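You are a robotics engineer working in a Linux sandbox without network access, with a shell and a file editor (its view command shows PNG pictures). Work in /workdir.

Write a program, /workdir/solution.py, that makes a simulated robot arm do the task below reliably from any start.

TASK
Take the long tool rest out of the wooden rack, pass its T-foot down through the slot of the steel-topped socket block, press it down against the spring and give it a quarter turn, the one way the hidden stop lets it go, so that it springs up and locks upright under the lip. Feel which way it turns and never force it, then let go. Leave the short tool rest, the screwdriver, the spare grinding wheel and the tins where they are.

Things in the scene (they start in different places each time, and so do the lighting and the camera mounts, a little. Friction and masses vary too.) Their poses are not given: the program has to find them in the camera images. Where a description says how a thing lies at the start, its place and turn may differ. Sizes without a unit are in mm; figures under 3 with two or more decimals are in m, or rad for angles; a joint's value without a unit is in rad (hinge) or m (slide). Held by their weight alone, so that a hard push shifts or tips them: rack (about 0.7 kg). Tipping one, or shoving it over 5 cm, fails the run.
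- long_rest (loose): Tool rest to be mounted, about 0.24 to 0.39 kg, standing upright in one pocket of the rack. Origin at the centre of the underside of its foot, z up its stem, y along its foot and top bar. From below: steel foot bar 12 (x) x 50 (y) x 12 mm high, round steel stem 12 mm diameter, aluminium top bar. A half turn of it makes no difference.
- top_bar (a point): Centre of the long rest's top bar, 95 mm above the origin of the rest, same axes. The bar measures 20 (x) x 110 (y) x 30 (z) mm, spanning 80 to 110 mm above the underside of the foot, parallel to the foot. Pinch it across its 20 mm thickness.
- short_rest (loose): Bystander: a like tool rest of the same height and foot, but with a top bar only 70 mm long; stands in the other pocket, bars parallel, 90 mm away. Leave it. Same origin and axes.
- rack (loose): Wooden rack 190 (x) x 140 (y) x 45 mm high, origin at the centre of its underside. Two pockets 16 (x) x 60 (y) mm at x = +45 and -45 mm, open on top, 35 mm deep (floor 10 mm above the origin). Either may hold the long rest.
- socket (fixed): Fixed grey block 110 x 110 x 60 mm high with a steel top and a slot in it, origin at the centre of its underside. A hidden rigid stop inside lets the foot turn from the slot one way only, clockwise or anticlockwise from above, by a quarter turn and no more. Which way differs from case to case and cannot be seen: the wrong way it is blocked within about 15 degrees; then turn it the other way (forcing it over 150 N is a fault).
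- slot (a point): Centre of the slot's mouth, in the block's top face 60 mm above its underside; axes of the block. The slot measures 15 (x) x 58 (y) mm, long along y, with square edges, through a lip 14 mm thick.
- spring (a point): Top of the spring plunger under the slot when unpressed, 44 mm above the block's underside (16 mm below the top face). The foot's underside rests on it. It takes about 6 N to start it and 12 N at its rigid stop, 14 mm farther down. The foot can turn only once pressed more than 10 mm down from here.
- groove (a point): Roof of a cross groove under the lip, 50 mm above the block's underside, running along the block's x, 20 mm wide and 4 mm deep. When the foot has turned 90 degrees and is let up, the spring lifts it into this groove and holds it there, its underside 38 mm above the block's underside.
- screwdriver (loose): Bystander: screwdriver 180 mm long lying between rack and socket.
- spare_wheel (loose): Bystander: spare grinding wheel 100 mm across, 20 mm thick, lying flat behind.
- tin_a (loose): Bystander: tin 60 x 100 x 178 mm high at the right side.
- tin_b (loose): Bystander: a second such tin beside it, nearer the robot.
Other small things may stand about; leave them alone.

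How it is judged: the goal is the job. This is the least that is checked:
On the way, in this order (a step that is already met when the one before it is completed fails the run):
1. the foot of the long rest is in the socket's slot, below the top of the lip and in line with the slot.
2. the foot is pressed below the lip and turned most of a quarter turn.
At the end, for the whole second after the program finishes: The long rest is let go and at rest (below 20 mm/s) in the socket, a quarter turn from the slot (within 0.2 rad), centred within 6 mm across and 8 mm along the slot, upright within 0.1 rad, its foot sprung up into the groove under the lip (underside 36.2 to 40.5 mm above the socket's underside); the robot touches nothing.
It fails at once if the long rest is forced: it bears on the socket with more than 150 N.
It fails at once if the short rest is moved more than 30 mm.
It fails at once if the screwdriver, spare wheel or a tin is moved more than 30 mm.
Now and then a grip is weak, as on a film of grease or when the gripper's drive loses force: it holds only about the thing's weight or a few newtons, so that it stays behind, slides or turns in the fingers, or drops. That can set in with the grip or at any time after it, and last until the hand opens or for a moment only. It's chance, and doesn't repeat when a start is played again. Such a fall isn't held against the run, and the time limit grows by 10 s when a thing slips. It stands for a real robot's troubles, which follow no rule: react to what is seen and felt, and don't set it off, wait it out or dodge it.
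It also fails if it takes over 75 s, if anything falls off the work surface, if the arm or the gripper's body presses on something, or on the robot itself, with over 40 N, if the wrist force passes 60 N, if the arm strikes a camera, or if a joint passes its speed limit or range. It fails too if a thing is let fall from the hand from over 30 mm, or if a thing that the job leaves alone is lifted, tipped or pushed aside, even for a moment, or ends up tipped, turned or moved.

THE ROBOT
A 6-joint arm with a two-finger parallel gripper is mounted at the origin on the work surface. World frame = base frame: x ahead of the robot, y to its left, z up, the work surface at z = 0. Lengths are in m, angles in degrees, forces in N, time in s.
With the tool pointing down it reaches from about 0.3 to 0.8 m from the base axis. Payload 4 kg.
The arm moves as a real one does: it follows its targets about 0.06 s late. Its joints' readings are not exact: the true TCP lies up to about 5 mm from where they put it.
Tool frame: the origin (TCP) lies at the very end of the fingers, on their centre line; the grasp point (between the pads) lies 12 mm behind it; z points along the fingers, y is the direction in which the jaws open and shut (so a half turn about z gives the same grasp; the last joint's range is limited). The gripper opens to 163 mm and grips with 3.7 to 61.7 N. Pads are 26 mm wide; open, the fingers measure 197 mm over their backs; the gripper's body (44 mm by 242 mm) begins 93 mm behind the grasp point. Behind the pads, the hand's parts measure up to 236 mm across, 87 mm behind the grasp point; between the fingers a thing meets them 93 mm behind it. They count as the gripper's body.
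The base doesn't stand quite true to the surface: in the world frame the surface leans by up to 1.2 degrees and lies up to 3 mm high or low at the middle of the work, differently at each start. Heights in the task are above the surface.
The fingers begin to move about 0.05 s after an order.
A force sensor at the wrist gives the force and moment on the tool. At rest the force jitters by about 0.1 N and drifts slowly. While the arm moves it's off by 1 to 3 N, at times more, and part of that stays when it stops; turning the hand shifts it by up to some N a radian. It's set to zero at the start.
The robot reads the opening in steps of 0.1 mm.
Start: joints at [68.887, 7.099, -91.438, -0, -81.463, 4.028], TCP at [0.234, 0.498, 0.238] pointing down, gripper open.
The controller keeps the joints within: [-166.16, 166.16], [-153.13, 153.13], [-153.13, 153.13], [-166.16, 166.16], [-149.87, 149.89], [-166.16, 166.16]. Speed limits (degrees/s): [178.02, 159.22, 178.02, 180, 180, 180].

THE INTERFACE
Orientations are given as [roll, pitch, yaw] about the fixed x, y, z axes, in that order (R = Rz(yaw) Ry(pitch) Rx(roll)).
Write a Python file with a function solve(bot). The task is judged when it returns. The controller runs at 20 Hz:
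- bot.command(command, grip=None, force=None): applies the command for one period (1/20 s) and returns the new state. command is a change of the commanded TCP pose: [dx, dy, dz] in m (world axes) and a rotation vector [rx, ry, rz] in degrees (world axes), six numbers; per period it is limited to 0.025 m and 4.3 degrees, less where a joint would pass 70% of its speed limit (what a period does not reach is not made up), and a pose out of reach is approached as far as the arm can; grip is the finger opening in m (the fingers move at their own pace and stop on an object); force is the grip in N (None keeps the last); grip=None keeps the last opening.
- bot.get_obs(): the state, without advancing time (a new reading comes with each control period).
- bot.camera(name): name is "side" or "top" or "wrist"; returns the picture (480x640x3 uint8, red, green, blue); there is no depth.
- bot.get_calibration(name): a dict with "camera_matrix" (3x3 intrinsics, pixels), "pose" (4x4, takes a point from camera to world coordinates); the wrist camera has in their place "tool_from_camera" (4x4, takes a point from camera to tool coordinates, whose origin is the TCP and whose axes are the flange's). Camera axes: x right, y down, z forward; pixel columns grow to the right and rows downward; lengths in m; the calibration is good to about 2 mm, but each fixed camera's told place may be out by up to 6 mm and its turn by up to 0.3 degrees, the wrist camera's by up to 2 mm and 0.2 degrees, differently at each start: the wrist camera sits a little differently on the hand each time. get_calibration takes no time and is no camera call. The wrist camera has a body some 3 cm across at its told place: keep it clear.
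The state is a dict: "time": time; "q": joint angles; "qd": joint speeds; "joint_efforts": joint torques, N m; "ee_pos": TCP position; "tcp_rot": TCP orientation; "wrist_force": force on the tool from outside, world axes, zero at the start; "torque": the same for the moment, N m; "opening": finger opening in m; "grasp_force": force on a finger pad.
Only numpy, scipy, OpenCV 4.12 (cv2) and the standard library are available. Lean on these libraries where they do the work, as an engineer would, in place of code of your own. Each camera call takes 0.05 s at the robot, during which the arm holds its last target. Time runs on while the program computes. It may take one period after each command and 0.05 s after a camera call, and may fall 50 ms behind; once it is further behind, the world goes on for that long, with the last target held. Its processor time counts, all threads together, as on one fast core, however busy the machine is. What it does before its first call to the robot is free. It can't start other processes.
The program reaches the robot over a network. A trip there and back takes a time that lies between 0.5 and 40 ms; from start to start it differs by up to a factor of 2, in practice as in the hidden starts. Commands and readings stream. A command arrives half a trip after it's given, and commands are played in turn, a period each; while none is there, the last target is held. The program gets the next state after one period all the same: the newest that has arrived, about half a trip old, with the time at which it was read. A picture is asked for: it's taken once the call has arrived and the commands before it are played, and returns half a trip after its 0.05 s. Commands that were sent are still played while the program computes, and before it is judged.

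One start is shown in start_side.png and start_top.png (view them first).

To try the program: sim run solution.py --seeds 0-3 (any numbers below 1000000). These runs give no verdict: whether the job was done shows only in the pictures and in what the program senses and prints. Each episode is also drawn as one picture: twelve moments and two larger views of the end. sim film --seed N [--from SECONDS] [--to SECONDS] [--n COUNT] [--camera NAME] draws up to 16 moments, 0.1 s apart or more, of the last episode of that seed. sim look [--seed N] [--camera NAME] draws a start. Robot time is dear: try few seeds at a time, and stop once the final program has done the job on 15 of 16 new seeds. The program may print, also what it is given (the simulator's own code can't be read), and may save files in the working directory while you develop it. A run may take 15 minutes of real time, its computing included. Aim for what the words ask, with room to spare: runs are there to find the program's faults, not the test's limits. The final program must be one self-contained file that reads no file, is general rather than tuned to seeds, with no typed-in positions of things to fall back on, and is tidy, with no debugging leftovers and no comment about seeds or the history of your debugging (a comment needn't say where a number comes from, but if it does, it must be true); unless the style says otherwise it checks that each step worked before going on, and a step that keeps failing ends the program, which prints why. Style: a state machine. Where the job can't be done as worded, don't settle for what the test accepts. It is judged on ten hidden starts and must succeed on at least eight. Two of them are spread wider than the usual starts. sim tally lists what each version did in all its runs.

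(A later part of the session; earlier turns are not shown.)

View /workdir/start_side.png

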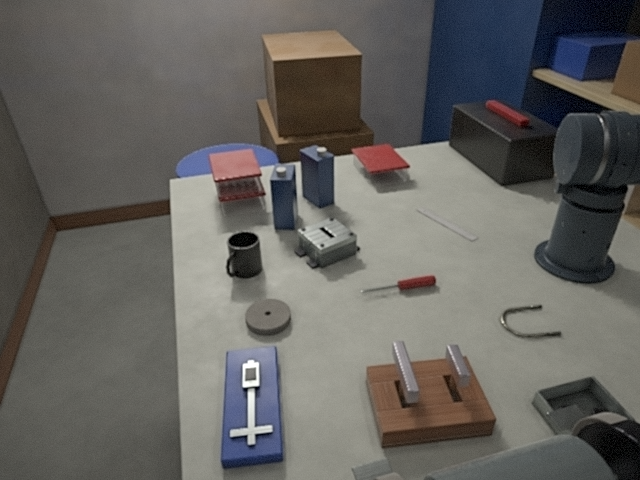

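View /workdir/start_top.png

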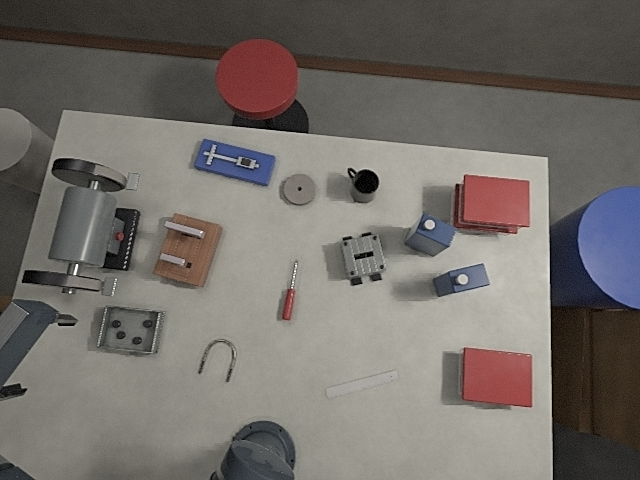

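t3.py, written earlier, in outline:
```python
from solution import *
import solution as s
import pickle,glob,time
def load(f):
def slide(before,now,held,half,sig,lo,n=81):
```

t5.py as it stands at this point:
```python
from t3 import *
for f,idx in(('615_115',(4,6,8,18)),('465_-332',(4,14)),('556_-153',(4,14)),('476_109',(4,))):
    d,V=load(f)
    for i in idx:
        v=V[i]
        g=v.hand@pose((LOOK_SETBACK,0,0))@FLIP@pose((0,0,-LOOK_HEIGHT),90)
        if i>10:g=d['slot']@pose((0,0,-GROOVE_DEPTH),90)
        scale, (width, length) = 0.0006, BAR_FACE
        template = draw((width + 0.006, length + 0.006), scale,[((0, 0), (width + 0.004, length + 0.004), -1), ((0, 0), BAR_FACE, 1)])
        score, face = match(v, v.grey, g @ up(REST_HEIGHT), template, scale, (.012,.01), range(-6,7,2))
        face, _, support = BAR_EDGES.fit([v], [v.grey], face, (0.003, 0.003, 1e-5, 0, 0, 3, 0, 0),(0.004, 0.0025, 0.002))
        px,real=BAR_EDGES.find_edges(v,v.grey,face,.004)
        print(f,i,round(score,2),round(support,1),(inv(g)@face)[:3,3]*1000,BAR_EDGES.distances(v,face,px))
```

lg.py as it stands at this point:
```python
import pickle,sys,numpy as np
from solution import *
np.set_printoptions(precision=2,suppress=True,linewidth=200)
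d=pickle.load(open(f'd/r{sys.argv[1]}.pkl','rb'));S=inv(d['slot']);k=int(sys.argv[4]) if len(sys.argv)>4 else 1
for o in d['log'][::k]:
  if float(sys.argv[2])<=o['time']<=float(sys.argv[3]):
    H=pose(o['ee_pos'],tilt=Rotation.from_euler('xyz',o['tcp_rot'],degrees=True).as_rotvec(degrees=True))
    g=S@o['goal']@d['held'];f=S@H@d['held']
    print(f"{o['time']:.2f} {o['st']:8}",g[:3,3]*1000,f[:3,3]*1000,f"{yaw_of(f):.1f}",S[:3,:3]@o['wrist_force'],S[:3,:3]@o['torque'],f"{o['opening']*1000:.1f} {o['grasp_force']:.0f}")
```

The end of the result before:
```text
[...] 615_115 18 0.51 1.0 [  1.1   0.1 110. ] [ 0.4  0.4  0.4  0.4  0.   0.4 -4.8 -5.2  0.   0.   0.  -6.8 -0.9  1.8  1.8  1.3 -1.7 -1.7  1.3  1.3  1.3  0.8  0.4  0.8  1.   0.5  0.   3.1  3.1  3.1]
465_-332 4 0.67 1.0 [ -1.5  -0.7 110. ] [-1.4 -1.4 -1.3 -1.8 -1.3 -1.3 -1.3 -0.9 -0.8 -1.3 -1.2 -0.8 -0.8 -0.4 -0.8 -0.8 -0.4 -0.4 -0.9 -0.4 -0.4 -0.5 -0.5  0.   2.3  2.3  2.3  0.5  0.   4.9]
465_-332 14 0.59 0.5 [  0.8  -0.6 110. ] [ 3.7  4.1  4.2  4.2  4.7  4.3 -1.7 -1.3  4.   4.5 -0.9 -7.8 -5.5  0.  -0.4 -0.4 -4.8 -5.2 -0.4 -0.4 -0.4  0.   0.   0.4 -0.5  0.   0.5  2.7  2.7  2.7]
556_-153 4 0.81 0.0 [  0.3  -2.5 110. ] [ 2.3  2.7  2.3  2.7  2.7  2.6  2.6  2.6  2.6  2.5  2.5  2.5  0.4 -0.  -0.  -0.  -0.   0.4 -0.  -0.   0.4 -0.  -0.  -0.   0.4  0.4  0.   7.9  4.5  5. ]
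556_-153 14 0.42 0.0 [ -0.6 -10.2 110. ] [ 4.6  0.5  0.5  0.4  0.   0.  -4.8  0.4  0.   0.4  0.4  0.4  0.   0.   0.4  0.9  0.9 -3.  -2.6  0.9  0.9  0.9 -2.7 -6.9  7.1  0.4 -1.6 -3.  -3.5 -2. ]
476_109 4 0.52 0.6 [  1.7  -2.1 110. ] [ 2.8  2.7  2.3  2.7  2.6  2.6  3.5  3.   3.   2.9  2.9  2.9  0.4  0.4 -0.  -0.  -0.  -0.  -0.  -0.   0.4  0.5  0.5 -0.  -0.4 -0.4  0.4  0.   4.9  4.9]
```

```bash
cd /workdir; cat > t5.py <<'E'
from t3 import *
def energy(v):
    c=cv2.GaussianBlur(np.log(v.image.astype(np.float32)+20),(0,0),.6)
    g=np.hypot(cv2.Sobel(c,-1,1,0),cv2.Sobel(c,-1,0,1)).max(2)
    return g/(g+.4)
ims=[]
for f,idx in(('615_115',(4,6,8,18)),('465_-332',(4,14)),('556_-153',(4,14)),('476_109',(4,))):
    d,V=load(f)
    for i in idx:
        v=V[i]
        g=v.hand@pose((LOOK_SETBACK,0,0))@FLIP@pose((0,0,-LOOK_HEIGHT),90)
        if i>10:g=d['slot']@pose((0,0,-GROOVE_DEPTH),90)
        scale=.0004;t=time.time()
        template = draw((.026,.116), scale,[((0,0),(.0205,.1105),1),((0,0),(.0155,.1105),2),((0,0),(.0155,.1055),0)])
        L=energy(v)
        score, face = match(v, L, g @ up(REST_HEIGHT), template, scale, (.012,.01), np.arange(-6,6.1,.5))
        print(f,i,round(score,2),(inv(g)@face)[:3,3]*1000,face[:3,3]*1000,yaw_of(face).round(1),round(time.time()-t,2))
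        im=v.flatten(v.image,face,(.032,.125),.00015)[...,::-1].copy();h,w=im.shape[:2]
        cv2.rectangle(im,(int(w/2-10/.15),int(h/2-55/.15)),(int(w/2+10/.15),int(h/2+55/.15)),(0,255,0),1);ims.append(im)
cv2.imwrite('m.png',np.hstack(ims))
E
python3 t5.py
```

View /workdir/m.png

```text
615_115 4 0.57 [ -0.4   1.6 110. ] [ 569.  -252.3  121.2] 177.1 0.19
615_115 6 0.57 [  0.    1.6 110. ] [ 568.7 -252.2  121.7] 177.1 0.17
615_115 8 0.57 [  0.7  -2.  110. ] [ 569.1 -249.3  126.1] 177.1 0.18
615_115 18 0.53 [  1.6   0.8 110. ] [614.7 114.6 151.7] 69.1 0.18
465_-332 4 0.5 [ -0.8  -0.8 110. ] [571.2 338.3 119.4] 0.9 0.17
465_-332 14 0.43 [ -0.  -0. 110.] [ 466.5 -331.7  147.9] 111.3 0.17
556_-153 4 0.57 [ -0.1  -2.  110. ] [538.8  75.  120.8] -37.9 0.17
556_-153 14 0.64 [ -0.    1.6 110. ] [ 553.  -153.1  143.4] 94.4 0.16
476_109 4 0.66 [  1.2  -2.8 110. ] [ 611.5 -158.7  118. ] 179.8 0.17
```

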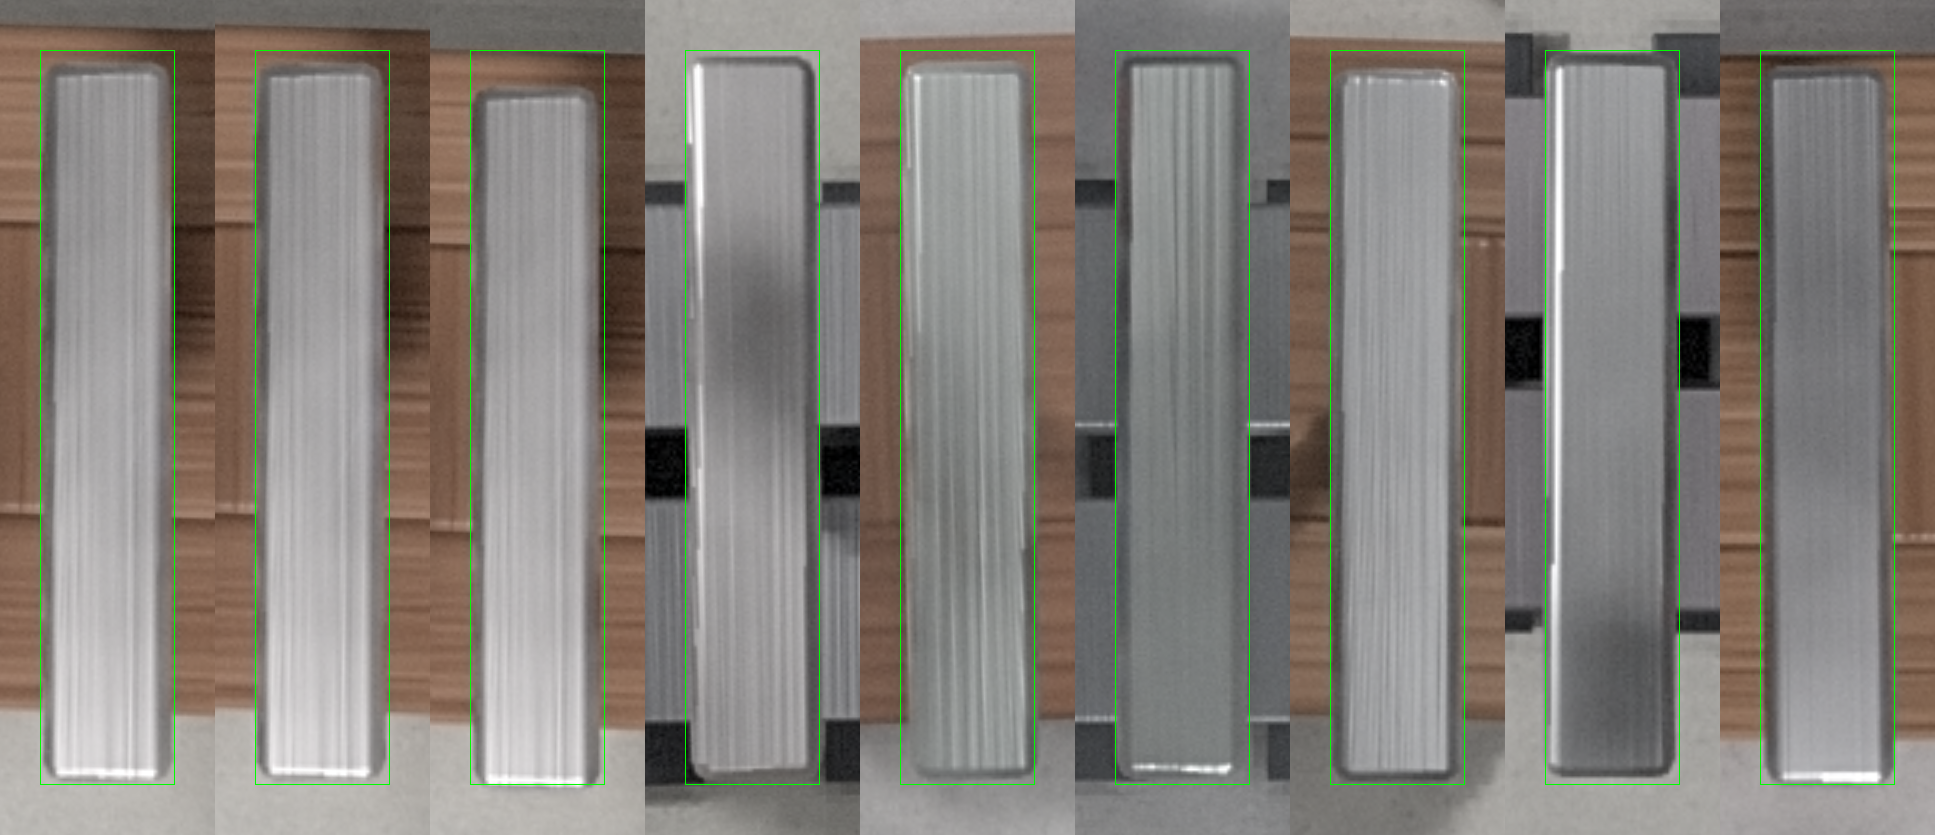

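```bash
cd /workdir; cat > t6.py <<'E'
from t3 import *
ims=[]
for f,idx in(('615_115',(3,5,7)),('465_-332',(3,)),('556_-153',(3,)),('476_109',(3,))):
    d,V=load(f);G=spot_rack(V[0])
    for i in idx:
        v=V[i];R=measure_rack(v,G);print(f,R[:3,3]*1000,tilt_of(R),(inv(G)@R)[:3,3]*1000);G=R
        im=v.image[...,::-1].copy() if 0 else cv2.cvtColor(np.clip(v.warmth()*300+50,0,255).astype(np.uint8),cv2.COLOR_GRAY2BGR)
        im=cv2.resize(im[90:340,160:480],None,fx=2,fy=2)
        for p in v.project(apply(R,RACK_EDGES.points)):cv2.circle(im,tuple(((p-(160,90)+.5)*2).astype(int)),1,(0,0,255),-1)
        ims.append(im)
cv2.imwrite('m.png',np.vstack([np.hstack(ims[:3]),np.hstack(ims[3:])]))
E
python3 t6.py
```

View /workdir/m.png

```text
615_115 [ 523.4 -248.7   45.1] [ 1.  0. -0.] [1.7 3.5 0.1]
615_115 [ 523.6 -248.7   45.6] [ 1.  -0.1  0. ] [0.2 0.  0.5]
615_115 [ 523.3 -248.8   45. ] [ 1.2  0.1 -0. ] [-0.3 -0.1 -0.5]
465_-332 [615.  338.8  41.6] [ 0.1  1.  -0. ] [ 1.8  4.1 -3.4]
556_-153 [503.8 103.8  41. ] [ 0.3 -0.7  0. ] [-5.2  5.7 -4. ]
476_109 [ 656.5 -160.9   40.9] [ 1.2 -0.3  0. ] [ 0.5  3.1 -4.1]
```

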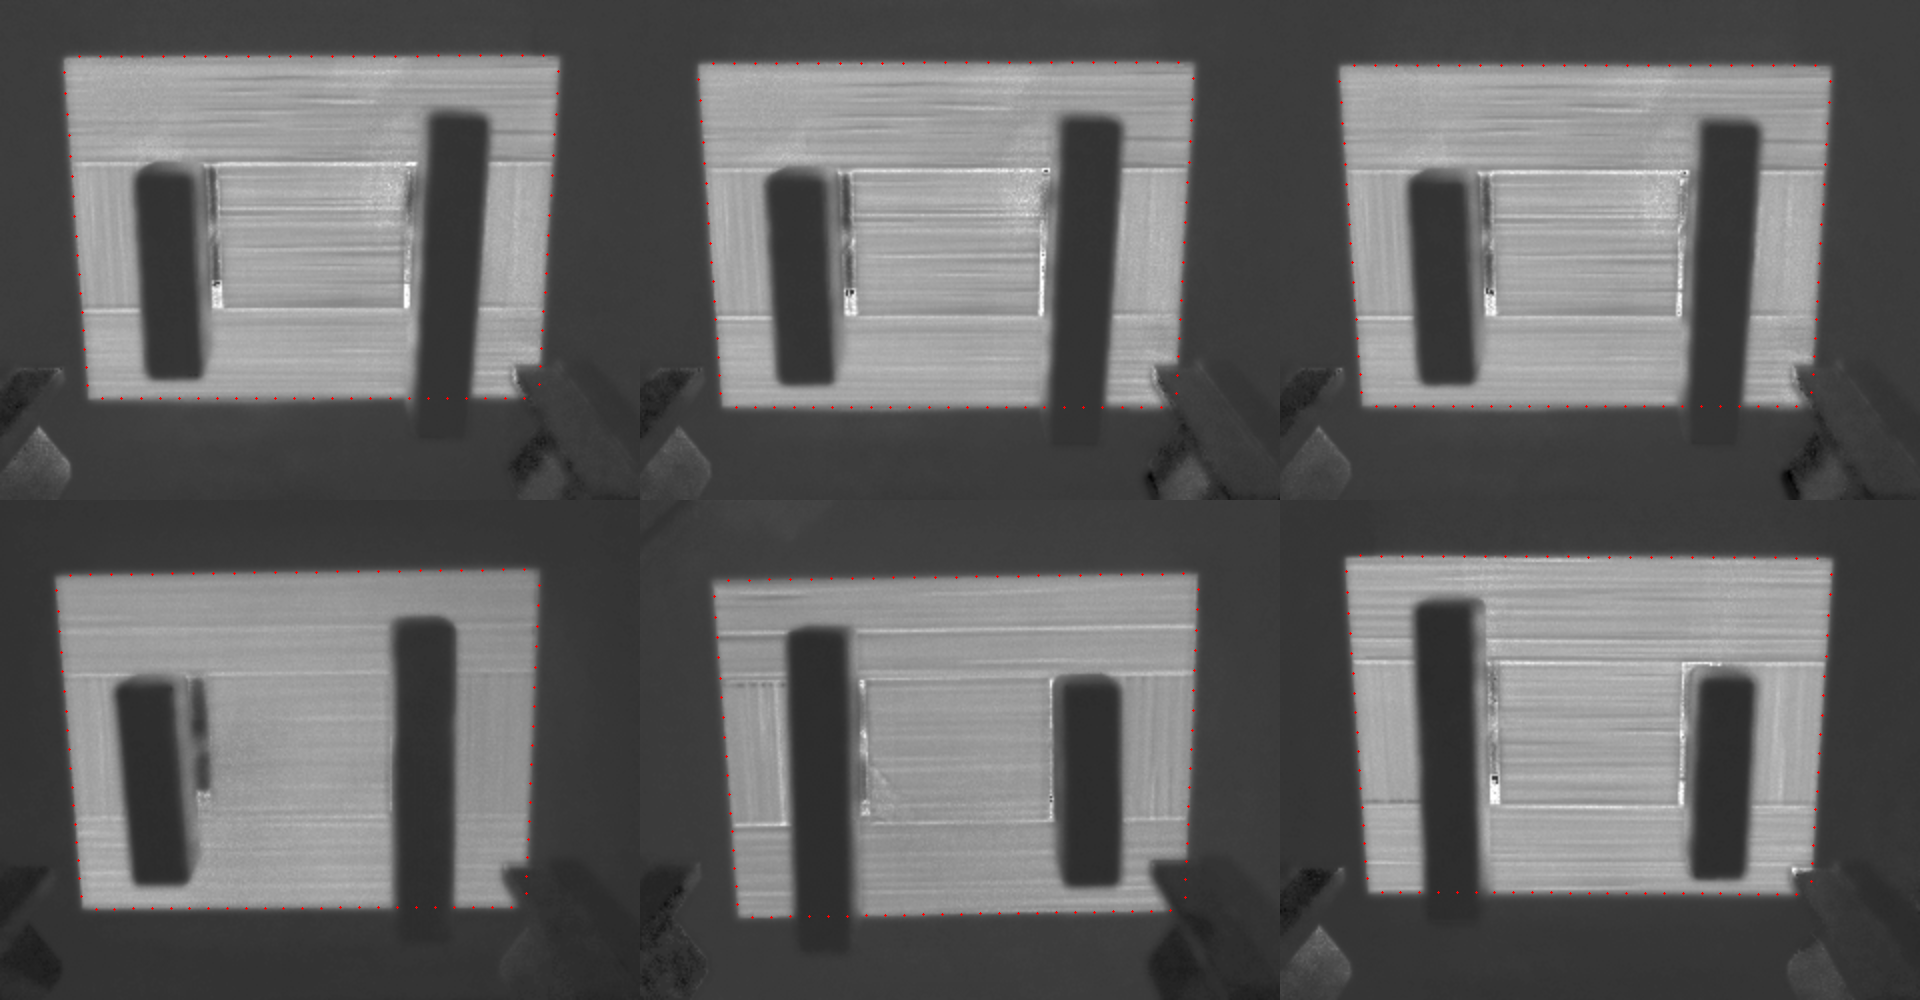

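```bash
cd /workdir; cat > t7.py <<'E'
from t3 import *
import sys
for f in sys.argv[1:]:
    d,V=load(f);t=np.array([o['time'] for o in d['log']])
    print(f,' '.join(f"{v[0][:4]}{((v[5]-d['log'][np.searchsorted(t,v[1])-1]['goal'])[:3,3]*1000).round(1)}" for v in d['views'][1:]))
E
python3 t7.py 615_115 465_-332 556_-153 476_109; python3 lg.py 556_-153 9.3 12.6;  python3 lg.py 556_-153 16.3 24 2
```

```text
615_115 loca[0.  0.1 0.9] loca[1.2 0.5 1.4] loca[-0.   0.5  0.5] loca[0.2 0.4 1.1] loca[ 1.  -0.8 -1.5] loca[0.3 0.4 1.1] loca[0.4 0.4 0.9] loca[1.2 0.2 6.2] take[-0.2  0.6  0.2] take[1.4 0.5 3. ] take[1.3 0.9 2.3] carr[-0.8 -0.7 -0.8] inse[-0.3 -0.1 -0.1] inse[-0.1  0.6  0.4] pres[ 0.1 -0.5 -0.7] turn[-0.2  0.2 -1.1] let_[-0.4  0.3 -0.5] insp[-0.8  0.3  2.6]
465_-332 loca[0.1 0.3 2.1] loca[1.5 0.6 1. ] loca[-0.4  0.5  2.5] loca[0.6 0.1 1.9] take[-0.2  0.4  0.2] take[1.2 1.7 3.6] take[0.6 1.1 2.1] carr[-1.7 -0.2 -0.5] inse[-0.1  1.   0.3] inse[-0.1  0.5  0.4] pres[-0.3 -0.4 -0.5] turn[-0.7  0.6 -1. ] let_[-0.8  0.6 -0.4] insp[0.2 0.3 2.1] insp[0.1 0.1 2.1] insp[0.2 0.4 2.1] insp[0.3 0.4 2.1]
556_-153 loca[-0.  -0.1  1.4] loca[0.3 0.2 0.6] loca[-0.1  0.3  0.1] loca[ 0.7 -0.2  4.8] take[-0.3  0.1 -0.2] take[1.5 0.5 3. ] take[0.7 0.8 1.5] carr[-1.  -0.1 -1.4] inse[-0.4  0.1 -0.3] inse[-0.   0.3  0. ] pres[-0.  -0.  -0.8] turn[-0.5 -0.2 -1. ] let_[-0.6 -0.1 -0.5] insp[ 1.   0.3 -1.1] insp[-0.4  0.2 -2.6] insp[-0.6  0.3 -2.8] insp[-0.6  0.3 -2.9] insp[-0.6  0.3 -2.9] insp[-0.6  0.3 -2.9]
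476_109 loca[0.1 0.3 0.9] loca[1.1 0.9 1.8] loca[-0.1  0.2  2.8] loca[1.6 0.7 2.3] take[-0.3  0.1  0.3] take[1.5 0.2 3.6] take[1.1 0.7 2.3] carr[-0.8 -0.1 -0.3] inse[0.4 0.9 1.4] inse[ 0.6 -0.   2.2]
9.32 locate_rest [-30.89 252.28  92.8 ] [-30.96 252.5   93.05] -41.6 [-1.21 -0.98 -0.35] [ 0.    0.01 -0.  ] 90.0 0
9.37 locate_rest [-30.89 252.28  92.8 ] [-30.86 252.49  93.06] -41.6 [-1.74 -0.64 -0.16] [-0.01  0.04 -0.  ] 87.8 0
9.42 locate_rest [-28.3  252.78  89.51] [-29.27 252.8   92.49] -41.6 [-3.36 -0.5   1.81] [-0.03  0.12 -0.  ] 80.7 0
9.47 locate_rest [-20.54 254.29  79.64] [-24.15 253.76  88.25] -41.5 [-2.88 -2.05  3.09] [-0.03  0.16  0.  ] 71.8 0
9.52 locate_rest [-10.19 256.3   66.48] [-15.17 255.44  79.13] -41.4 [-1.91 -2.17  2.58] [-0.02  0.1   0.  ] 64.2 0
9.57 locate_rest [  0.15 258.31  53.31] [ -4.89 257.36  65.9 ] -41.3 [-0.72 -2.9   3.18] [-0.01  0.03 -0.  ] 61.5 0
9.62 locate_rest [ 10.5  260.31  40.15] [  4.98 259.11  50.49] -41.1 [-1.86 -0.96  0.58] [-0.01  0.02 -0.01] 60.5 0
9.67 locate_rest [ 20.84 262.32  26.99] [ 14.43 260.71  34.76] -41.0 [-0.24 -1.77  0.41] [ 0.   -0.03  0.  ] 60.1 0
9.72 locate_rest [ 28.6  263.83  17.12] [ 22.36 262.04  20.48] -40.9 [ 0.58 -1.21 -2.  ] [ 0.02 -0.12  0.  ] 60.0 0
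9.77 locate_rest [ 31.19 264.33  13.83] [ 26.42 262.65  10.09] -40.8 [ 1.31  0.1  -1.65] [ 0.02 -0.14  0.  ] 60.0 0
9.82 locate_rest [ 31.19 264.33  13.83] [ 26.86 262.65   5.57] -40.8 [ 0.16 -0.61 -2.4 ] [ 0.   -0.05 -0.  ] 60.0 0
9.87 locate_rest [ 31.19 264.33  13.83] [ 27.33 262.74   6.57] -40.8 [-0.87 -0.58 -0.98] [-0.  0. -0.] 60.0 0
9.92 locate_rest [ 31.19 264.33  13.83] [ 28.91 263.04  10.33] -40.7 [-0.59 -0.65  0.21] [-0.    0.01  0.  ] 60.0 0
9.97 locate_rest [ 31.19 264.33  13.83] [ 30.52 263.36  14.27] -40.7 [-0.91 -1.73 -0.72] [-0.01  0.02  0.  ] 60.0 0
10.02 locate_rest [ 31.19 264.33  13.83] [ 31.57 263.56  16.91] -40.7 [-1.1  -0.19 -0.33] [-0.01  0.02  0.01] 60.0 0
10.07 locate_rest [ 31.19 264.33  13.83] [ 32.01 263.65  18.05] -40.7 [-0.82 -0.28 -0.17] [-0.01  0.03  0.  ] 60.0 0
10.12 locate_rest [ 31.19 264.33  13.83] [ 32.11 263.76  18.24] -40.7 [-1.18 -0.69 -0.75] [-0.01  0.03  0.01] 60.0 0
10.17 locate_rest [ 31.19 264.33  13.83] [ 32.22 263.99  18.35] -40.7 [-0.9  -0.71 -0.45] [-0.    0.03  0.  ] 60.0 0
10.34 take     [ 31.19 264.33  13.83] [ 32.86 264.31  18.91] -40.7 [-1.11 -0.72 -0.44] [ 0.01  0.01 -0.  ] 60.0 0
10.39 take     [ 28.75 261.43  13.83] [ 32.85 263.61  19.17] -40.7 [ 0.07  1.68 -0.05] [ 0.14 -0.06  0.01] 60.0 0
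10.44 take     [ 21.45 252.71  13.83] [ 30.57 259.29  18.85] -40.7 [-0.7   0.72 -1.14] [ 0.16 -0.14  0.  ] 60.0 0
10.49 take     [ 11.7  241.09  13.83] [ 23.23 250.05  17.78] -41.0 [-2.22  0.14  0.57] [ 0.05 -0.08  0.  ] 60.0 0
10.54 take     [  4.39 232.37  13.83] [ 12.72 239.05  16.99] -41.4 [-1.82 -1.91  0.62] [-0.13  0.09  0.  ] 60.0 0
10.59 take     [  1.96 229.47  13.83] [  4.34 231.16  17.45] -41.8 [-3.61 -3.56 -0.98] [-0.18  0.2  -0.  ] 60.0 0
10.64 take     [  1.96 229.47  13.63] [  1.62 228.18  18.89] -42.0 [-3.49 -2.32 -0.76] [-0.12  0.17 -0.  ] 60.0 0
10.69 take     [  1.96 229.47  12.72] [  3.02 228.19  19.53] -42.0 [-1.52 -0.96  0.52] [-0.02  0.05  0.01] 60.0 0
10.74 take     [  1.96 229.47  10.63] [  4.66 228.4   17.87] -42.0 [-0.51 -0.18 -0.14] [-0.01  0.    0.  ] 60.0 0
10.79 take     [  1.96 229.47   7.14] [  5.48 228.5   13.97] -42.0 [-2.25 -0.15 -1.  ] [-0.01  0.06  0.  ] 60.0 0
10.84 take     [  1.96 229.47   2.46] [  6.47 228.61   9.13] -42.0 [-0.79 -0.1  -0.83] [-0.01  0.01  0.  ] 60.0 0
10.89 take     [  1.96 229.47  -2.92] [  6.59 228.68   3.08] -42.0 [-0.83 -0.94 -1.08] [-0.02 -0.   -0.  ] 60.0 0
10.94 take     [  1.96 229.47  -8.5 ] [  5.48 228.87  -3.86] -42.0 [-1.04 -0.93 -0.26] [ 0.    0.01 -0.01] 60.0 0
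10.99 take     [  1.96 229.47 -14.08] [  3.87 228.9  -10.89] -42.0 [-0.4  -1.2  -0.47] [-0.02  0.02  0.  ] 60.0 0
11.04 take     [  1.96 229.47 -19.67] [  2.56 228.95 -17.44] -41.9 [-1.71 -0.48 -0.09] [-0.01  0.04 -0.  ] 60.0 0
11.09 take     [  1.96 229.47 -25.25] [  1.91 229.05 -23.37] -41.9 [-1.62 -0.94 -1.36] [-0.    0.03  0.  ] 60.0 0
11.14 take     [  1.96 229.47 -30.83] [  1.82 229.19 -28.82] -41.9 [-1.01 -0.84 -1.38] [-0.01  0.03 -0.  ] 60.0 0
11.19 take     [  1.96 229.47 -36.42] [  2.03 229.32 -34.07] -41.9 [-0.68  0.21 -0.41] [-0.01  0.02 -0.  ] 60.0 0
11.24 take     [  1.96 229.47 -41.8 ] [  2.21 229.42 -39.29] -41.9 [-1.78  0.12 -0.06] [-0.    0.02 -0.  ] 60.0 0
11.29 take     [  1.96 229.47 -46.48] [  2.09 229.45 -44.36] -41.9 [-1.74 -0.74 -1.1 ] [0.   0.01 0.  ] 60.0 0
11.34 take     [  1.96 229.47 -49.97] [  1.65 229.42 -48.83] -41.9 [-1.12 -0.98 -0.45] [-0.01  0.01  0.  ] 60.0 0
11.39 take     [  1.96 229.47 -52.06] [  1.1  229.36 -52.12] -41.9 [-1.02 -0.96 -1.14] [-0.01  0.03 -0.  ] 60.0 0
11.44 take     [  1.96 229.47 -52.96] [  0.79 229.32 -53.87] -41.9 [-1.45 -0.51 -1.02] [-0.01  0.02 -0.  ] 60.0 0
11.49 take     [  1.96 229.47 -53.17] [  0.95 229.35 -54.2 ] -41.9 [-1.39 -0.93 -0.41] [-0.    0.02 -0.01] 60.0 0
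11.54 take     [  1.96 229.47 -53.17] [  1.05 229.38 -54.21] -41.9 [-1.24 -0.85 -0.46] [-0.01  0.03  0.01] 60.0 0
11.59 take     [  1.96 229.47 -53.17] [  1.05 229.39 -54.2 ] -41.9 [-1.25 -0.81 -0.57] [-0.01  0.02  0.  ] 60.0 0
11.64 take     [  1.96 229.47 -53.17] [  1.06 229.4  -54.19] -41.9 [-1.11 -0.75 -0.49] [-0.01  0.02 -0.  ] 60.0 0
11.69 take     [  1.96 229.47 -53.17] [  1.06 229.4  -54.18] -41.9 [-1.12 -0.6  -0.52] [-0.    0.02 -0.  ] 57.8 0
11.74 take     [  1.96 229.47 -53.17] [  1.13 229.41 -54.07] -41.9 [-0.97 -0.49 -0.55] [-0.    0.01 -0.  ] 50.7 0
11.79 take     [  1.96 229.47 -53.17] [  1.22 229.42 -53.89] -41.9 [-1.25 -0.76 -0.34] [-0.01  0.02 -0.  ] 41.8 0
11.84 take     [  1.96 229.47 -53.17] [  1.35 229.44 -53.67] -41.9 [-1.06 -0.51 -0.77] [-0.01  0.01  0.  ] 32.2 0
11.89 take     [  1.96 229.47 -53.17] [  1.45 229.45 -53.48] -41.9 [-0.75 -0.67 -0.43] [-0.01  0.02 -0.  ] 22.6 0
11.94 take     [  1.96 229.47 -53.17] [  1.52 229.53 -53.4 ] -41.9 [-1.49 -0.7  -3.23] [-0.02  0.08  0.01] 19.8 50
11.99 take     [  1.96 229.47 -53.17] [  1.56 229.53 -53.36] -41.9 [-0.84 -0.56 -3.38] [0.01 0.01 0.  ] 19.8 50
12.04 take     [  1.96 229.47 -53.17] [  1.56 229.53 -53.35] -41.9 [-0.99 -0.71 -3.34] [-0.    0.02  0.  ] 19.8 50
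12.09 take     [  1.96 229.47 -53.17] [  1.56 229.53 -53.35] -41.9 [-0.87 -0.7  -3.27] [-0.01  0.01  0.  ] 19.8 50
12.14 take     [  1.96 229.47 -53.17] [  1.56 229.54 -53.35] -41.9 [-0.92 -0.72 -3.28] [-0.01  0.02 -0.  ] 19.8 50
12.27 take     [  1.96 229.47 -53.17] [  1.58 229.53 -53.31] -41.9 [-1.19 -0.67 -3.21] [ 0.    0.02 -0.  ] 19.8 50
12.32 take     [  1.96 229.47 -52.17] [  1.72 229.55 -53.04] -41.9 [-1.04 -0.59 -3.7 ] [-0.01  0.03  0.01] 19.8 50
12.37 take     [  1.96 229.47 -49.17] [  1.55 229.54 -52.05] -41.9 [-0.51 -0.66 -4.15] [-0.   -0.06 -0.  ] 19.8 50
12.42 take     [  1.96 229.47 -45.17] [  0.06 229.35 -49.56] -41.9 [-0.87 -0.45 -4.56] [-0.01  0.06 -0.  ] 19.8 50
12.47 take     [  1.96 229.47 -41.17] [ -0.44 229.3  -45.41] -41.9 [-1.9  -0.98 -4.31] [-0.01  0.07  0.01] 19.8 50
12.52 take     [  1.96 229.47 -37.17] [  0.53 229.44 -40.26] -41.8 [-1.11 -1.7  -2.8 ] [-0.01  0.04  0.  ] 19.8 50
12.57 take     [  1.96 229.47 -34.17] [  2.03 229.66 -35.21] -41.8 [-0.62 -1.25 -2.27] [-0.    0.02  0.  ] 19.8 50
16.41 insert   [ 0.08 -0.02 12.7 ] [-0.12  0.07 13.17] -0.0 [-1.44 -1.3  -2.91] [-0.01  0.03 -0.  ] 19.8 50
16.51 insert   [ 0.17 -0.06 11.1 ] [ 1.19 -0.29 13.17] 0.0 [-1.1  -1.27 -3.18] [-0.01  0.02  0.  ] 19.8 50
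16.61 insert   [-0.09  0.    9.5 ] [ 2.08 -0.55 12.79] 0.0 [-0.56 -0.92 -2.63] [-0.01 -0.01 -0.  ] 19.8 50
16.71 insert   [-0.67  0.15  7.9 ] [ 1.03 -0.27 10.53] 0.0 [-0.61 -1.85 -1.73] [-0.01  0.01 -0.  ] 19.8 25
16.81 insert   [-1.09  0.26  6.3 ] [-0.58  0.17  7.71] 0.0 [-1.15 -0.89 -4.21] [-0.01  0.04 -0.  ] 19.8 50
16.91 insert   [-1.02  0.24  4.7 ] [-1.03  0.29  5.63] 0.0 [-0.85 -0.28 -3.21] [-0.    0.03 -0.01] 19.8 50
17.01 insert   [-0.72  0.15  3.1 ] [-0.57  0.13  4.01] 0.0 [-0.53 -0.9  -2.69] [-0.01  0.01 -0.  ] 19.8 50
17.11 insert   [-0.51  0.1   1.5 ] [-0.26  0.03  2.27] -0.0 [-0.04 -0.94 -2.62] [-0.01  0.    0.  ] 19.8 50
17.21 insert   [-0.42  0.09 -0.1 ] [-0.29  0.02  0.52] -0.0 [-0.16 -1.2  -3.11] [-0.01  0.01  0.  ] 19.8 50
17.31 insert   [-0.33  0.08 -1.7 ] [-0.35  0.02 -1.11] -0.0 [-0.36 -1.07 -3.44] [-0.    0.01 -0.  ] 19.8 50
17.41 insert   [-0.23  0.07 -3.3 ] [-0.23 -0.02 -2.64] -0.0 [-0.76 -1.35 -3.21] [-0.01  0.02 -0.01] 19.8 50
17.51 insert   [-0.15  0.07 -4.9 ] [-0.06  0.11 -4.22] 0.0 [-0.59 -1.18 -3.67] [-0.01  0.02 -0.  ] 19.8 50
17.61 insert   [-0.12  0.05 -6.5 ] [-0.02  0.15 -5.86] 0.0 [-0.81 -0.82 -2.9 ] [-0.02  0.01 -0.  ] 19.8 50
17.71 insert   [-0.12  0.01 -8.1 ] [-0.03  0.13 -7.49] 0.0 [ 0.01 -0.72 -2.81] [-0.    0.01  0.  ] 19.8 50
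17.81 insert   [-0.11 -0.03 -9.7 ] [-0.02  0.11 -9.08] 0.0 [-0.7  -0.63 -2.96] [-0.01  0.01 -0.  ] 19.8 50
17.91 insert   [ -0.1   -0.07 -11.3 ] [  0.     0.08 -10.66] 0.0 [-1.17 -0.85 -3.5 ] [-0.01  0.01 -0.01] 19.8 50
18.01 insert   [ -0.1  -0.1 -12.9] [  0.02   0.07 -12.27] 0.0 [-0.55 -1.32 -3.16] [ 0.    0.01 -0.  ] 19.8 50
18.11 insert   [ -0.1   -0.12 -14.5 ] [  0.01   0.05 -13.87] 0.0 [-1.09 -1.49 -3.45] [-0.02  0.01  0.  ] 19.8 50
18.21 insert   [ -0.1   -0.14 -16.1 ] [ -0.02   0.05 -15.48] 0.0 [ 0.04 -1.46 -2.97] [-0.02  0.   -0.  ] 19.8 50
18.31 insert   [ -0.1   -0.14 -16.1 ] [ -0.15   0.07 -16.05] 0.0 [-0.39 -1.44  1.86] [-0.04  0.03 -0.  ] 19.8 50
18.48 press    [ -0.08  -0.15 -16.9 ] [  0.     0.02 -16.06] 0.0 [-1.5  -0.86  2.34] [0.07 0.26 0.  ] 19.8 50
18.57 press    [ -0.06  -0.17 -18.5 ] [  0.92  -0.25 -16.61] 0.0 [-1.09 -0.66  3.43] [0.11 0.24 0.  ] 19.8 50
18.68 press    [ -0.27  -0.11 -20.1 ] [  0.89  -0.25 -18.48] 0.0 [-0.5  -0.48  3.86] [ 0.08 -0.09 -0.  ] 19.8 50
18.77 press    [ -0.55  -0.04 -21.7 ] [  0.66  -0.21 -20.45] 0.0 [ 0.48 -1.35  4.49] [-0.02 -0.32 -0.01] 19.8 50
18.88 press    [ -0.77   0.03 -23.3 ] [  0.11  -0.07 -22.14] 0.0 [ 0.34 -0.86  5.4 ] [-0.05 -0.31 -0.  ] 19.8 50
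18.98 press    [ -0.83   0.06 -24.9 ] [  0.1   -0.08 -23.61] 0.0 [ 0.34 -1.06  6.37] [-0.   -0.31 -0.01] 19.8 50
19.07 press    [ -0.86   0.08 -26.5 ] [  0.11  -0.09 -25.11] 0.0 [ 0.46 -1.02  6.66] [ 0.04 -0.26 -0.  ] 19.8 50
19.18 press    [ -0.89   0.11 -28.1 ] [  0.12  -0.12 -26.65] 0.0 [ 0.09 -1.2   7.34] [ 0.07 -0.24  0.  ] 19.8 50
19.27 press    [ -0.93   0.14 -29.3 ] [  0.1   -0.12 -28.06] 0.0 [ 0.27 -0.84  8.06] [ 0.09 -0.34 -0.  ] 19.8 50
19.38 press    [ -0.96   0.18 -30.1 ] [  0.12  -0.13 -28.83] 0.0 [ 0.17 -0.89  8.4 ] [ 0.13 -0.29 -0.01] 19.8 50
19.48 press    [ -0.99   0.21 -30.9 ] [  0.14  -0.15 -29.45] 0.0 [ 0.36 -0.79  8.39] [ 0.15 -0.24 -0.  ] 19.8 50
19.57 press    [ -1.03   0.26 -31.7 ] [  0.17  -0.16 -30.14] 0.0 [-0.48 -0.53 14.29] [ 0.2  -0.11  0.  ] 19.8 50
19.68 press    [ -1.08   0.31 -32.5 ] [  0.26  -0.21 -30.17] 0.0 [-1.48 -0.13 18.9 ] [ 0.3   0.27 -0.  ] 19.8 50
19.77 press    [  0.    -0.   -29.18] [  0.16  -0.16 -30.  ] 0.0 [ 0.23 -1.09  9.06] [ 0.19 -0.19 -0.  ] 19.8 50
19.94 turn     [  0.    -0.   -29.18] [  0.13  -0.14 -30.  ] 0.1 [ 0.07 -0.69  8.85] [ 0.16 -0.3  -0.01] 19.8 50
20.04 turn     [  0.  -0. -29.] [  0.01  -0.12 -30.  ] 1.4 [-0.23 -1.03  8.45] [ 0.04 -0.25 -0.02] 19.8 50
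20.14 turn     [  0.  -0. -29.] [ -0.09  -0.1  -30.01] 3.2 [-0.48 -1.4   7.88] [ 0.01 -0.17 -0.02] 19.8 50
20.24 turn     [  0.  -0. -29.] [ -0.17  -0.08 -30.02] 5.0 [-0.45 -1.2   8.22] [ 0.01 -0.11 -0.01] 19.8 50
20.34 turn     [  0.  -0. -29.] [ -0.2   -0.06 -30.02] 6.8 [-0.75 -0.84  8.45] [ 0.02 -0.07 -0.01] 19.8 50
20.44 turn     [  0.  -0. -29.] [ -0.23  -0.06 -30.02] 8.6 [-0.67 -1.2   8.39] [ 0.03 -0.06 -0.01] 19.8 50
20.54 turn     [  0.  -0. -29.] [ -0.25  -0.06 -30.02] 10.4 [ 0.18 -1.39  8.96] [ 0.04 -0.05 -0.01] 19.8 50
20.64 turn     [  0.  -0. -29.] [ -0.25  -0.06 -30.02] 12.2 [-0.49 -0.99  8.29] [ 0.04 -0.04 -0.01] 19.8 50
20.74 turn     [  0.   0. -29.] [ -0.26  -0.07 -30.02] 14.0 [-1.41 -1.58  8.55] [ 0.04 -0.04 -0.01] 19.8 50
20.84 turn     [  0.  -0. -29.] [ -0.27  -0.07 -30.01] 15.8 [-0.16 -1.47  8.95] [ 0.04 -0.03 -0.02] 19.8 50
20.94 turn     [  0.  -0. -29.] [ -0.28  -0.07 -30.02] 17.6 [ 0.13 -0.8   9.1 ] [ 0.04 -0.03 -0.02] 19.8 50
21.04 turn     [  0.  -0. -29.] [ -0.28  -0.08 -30.02] 19.4 [-0.79 -0.58  8.07] [ 0.03 -0.03 -0.01] 19.8 50
21.14 turn     [  0.  -0. -29.] [ -0.28  -0.07 -30.02] 21.2 [ 0.14 -0.71  8.74] [ 0.03 -0.02 -0.01] 19.8 50
21.24 turn     [  0.  -0. -29.] [ -0.29  -0.08 -30.02] 23.0 [-0.66 -0.38  8.75] [ 0.04 -0.02 -0.01] 19.8 50
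21.34 turn     [  0.  -0. -29.] [ -0.3   -0.08 -30.02] 24.8 [-0.57 -0.79  7.79] [ 0.04 -0.03 -0.01] 19.8 50
21.44 turn     [  0.  -0. -29.] [ -0.3   -0.08 -30.02] 26.6 [-0.65 -0.35  8.64] [ 0.04 -0.02 -0.02] 19.8 50
21.54 turn     [  0.  -0. -29.] [ -0.31  -0.08 -30.03] 28.0 [-1.25 -0.78  8.41] [ 0.03 -0.02 -0.03] 19.8 50
21.64 turn     [  0.  -0. -29.] [ -0.32  -0.09 -30.02] 31.6 [-0.21 -0.76  8.61] [ 0.03 -0.01 -0.01] 19.8 50
21.74 turn     [  0.  -0. -29.] [ -0.33  -0.1  -30.02] 36.0 [ 0.23 -1.17  8.75] [ 0.03 -0.01 -0.01] 19.8 50
21.84 turn     [  0.  -0. -29.] [ -0.35  -0.11 -30.02] 40.5 [-0.4  -1.39  8.88] [ 0.02 -0.01 -0.01] 19.8 50
21.94 turn     [  0.  -0. -29.] [ -0.36  -0.12 -30.02] 45.0 [-0.75 -0.45  8.98] [ 0.02  0.   -0.01] 19.8 50
22.04 turn     [  0.  -0. -29.] [ -0.37  -0.13 -30.02] 49.5 [ 0.07 -0.67  7.72] [ 0.02 -0.   -0.01] 19.8 50
22.14 turn     [  0.  -0. -29.] [ -0.39  -0.15 -30.02] 54.0 [-0.14 -1.74  7.79] [ 0.01 -0.01 -0.02] 19.8 50
22.24 turn     [  0.  -0. -29.] [ -0.4   -0.17 -30.02] 58.5 [-0.6  -0.71  8.47] [ 0.01 -0.   -0.01] 19.8 50
22.34 turn     [  0.  -0. -29.] [ -0.41  -0.17 -30.02] 63.0 [-1.48  0.82  9.21] [-0.   -0.01 -0.02] 19.8 50
22.44 turn     [  0.  -0. -29.] [ -0.41  -0.19 -30.02] 67.5 [-0.01 -1.25  9.03] [ 0.   -0.01 -0.02] 19.8 50
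22.54 turn     [  0.  -0. -29.] [ -0.42  -0.21 -30.02] 72.0 [ 0.48 -0.89  9.74] [-0.01 -0.01 -0.01] 19.8 50
22.64 turn     [  0.   0. -29.] [ -0.42  -0.23 -30.02] 76.5 [ 0.45 -0.67  9.41] [-0.01 -0.01 -0.01] 19.8 50
22.74 turn     [  0.  -0. -29.] [ -0.43  -0.24 -30.02] 80.9 [ 1.45 -0.25  8.8 ] [-0.01 -0.02 -0.01] 19.8 50
22.84 turn     [  0.  -0. -29.] [ -0.42  -0.25 -30.02] 83.4 [ 0.33 -0.72  8.35] [-0.   -0.02 -0.01] 19.8 50
22.94 turn     [ -0.  -0. -29.] [ -0.43  -0.26 -30.02] 85.2 [ 0.34 -0.92  9.65] [ 0.   -0.02 -0.02] 19.8 50
23.04 turn     [  0.  -0. -29.] [ -0.42  -0.27 -30.02] 87.0 [ 0.8  -0.63  8.44] [-0.   -0.03 -0.02] 19.8 50
23.14 turn     [  0.  -0. -29.] [ -0.43  -0.28 -30.02] 88.8 [ 0.16 -1.04  8.84] [ 0.   -0.02 -0.01] 19.8 50
23.24 turn     [ -0.  -0. -29.] [ -0.43  -0.28 -30.02] 89.9 [ 0.27 -0.32  8.44] [-0.   -0.02 -0.01] 19.8 50
23.34 turn     [ -0.  -0. -29.] [ -0.43  -0.27 -30.02] 90.0 [ 0.48 -0.63  8.55] [ 0.   -0.03 -0.01] 19.8 50
23.51 let_up   [  0.  -0. -29.] [ -0.42  -0.28 -30.02] 90.0 [ 0.31 -0.71  8.44] [-0.01 -0.02 -0.01] 19.8 50
23.61 let_up   [ -0.  -0. -28.] [ -0.57  -0.24 -29.98] 90.0 [ 1.73 -1.26  8.37] [-0.16 -0.42 -0.01] 19.8 50
23.71 let_up   [  0.  -0. -27.] [ -0.6   -0.23 -29.56] 90.0 [ 1.86 -1.46  8.25] [-0.21 -0.52 -0.01] 19.8 50
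23.81 let_up   [  0.  -0. -26.] [ -0.65  -0.2  -29.08] 90.0 [ 2.18 -1.27  8.25] [-0.26 -0.62 -0.01] 19.8 50
23.91 let_up   [  0.   0. -25.] [ -0.83  -0.15 -28.6 ] 90.0 [ 2.64 -1.07  7.98] [-0.23 -0.7  -0.01] 19.8 50
```

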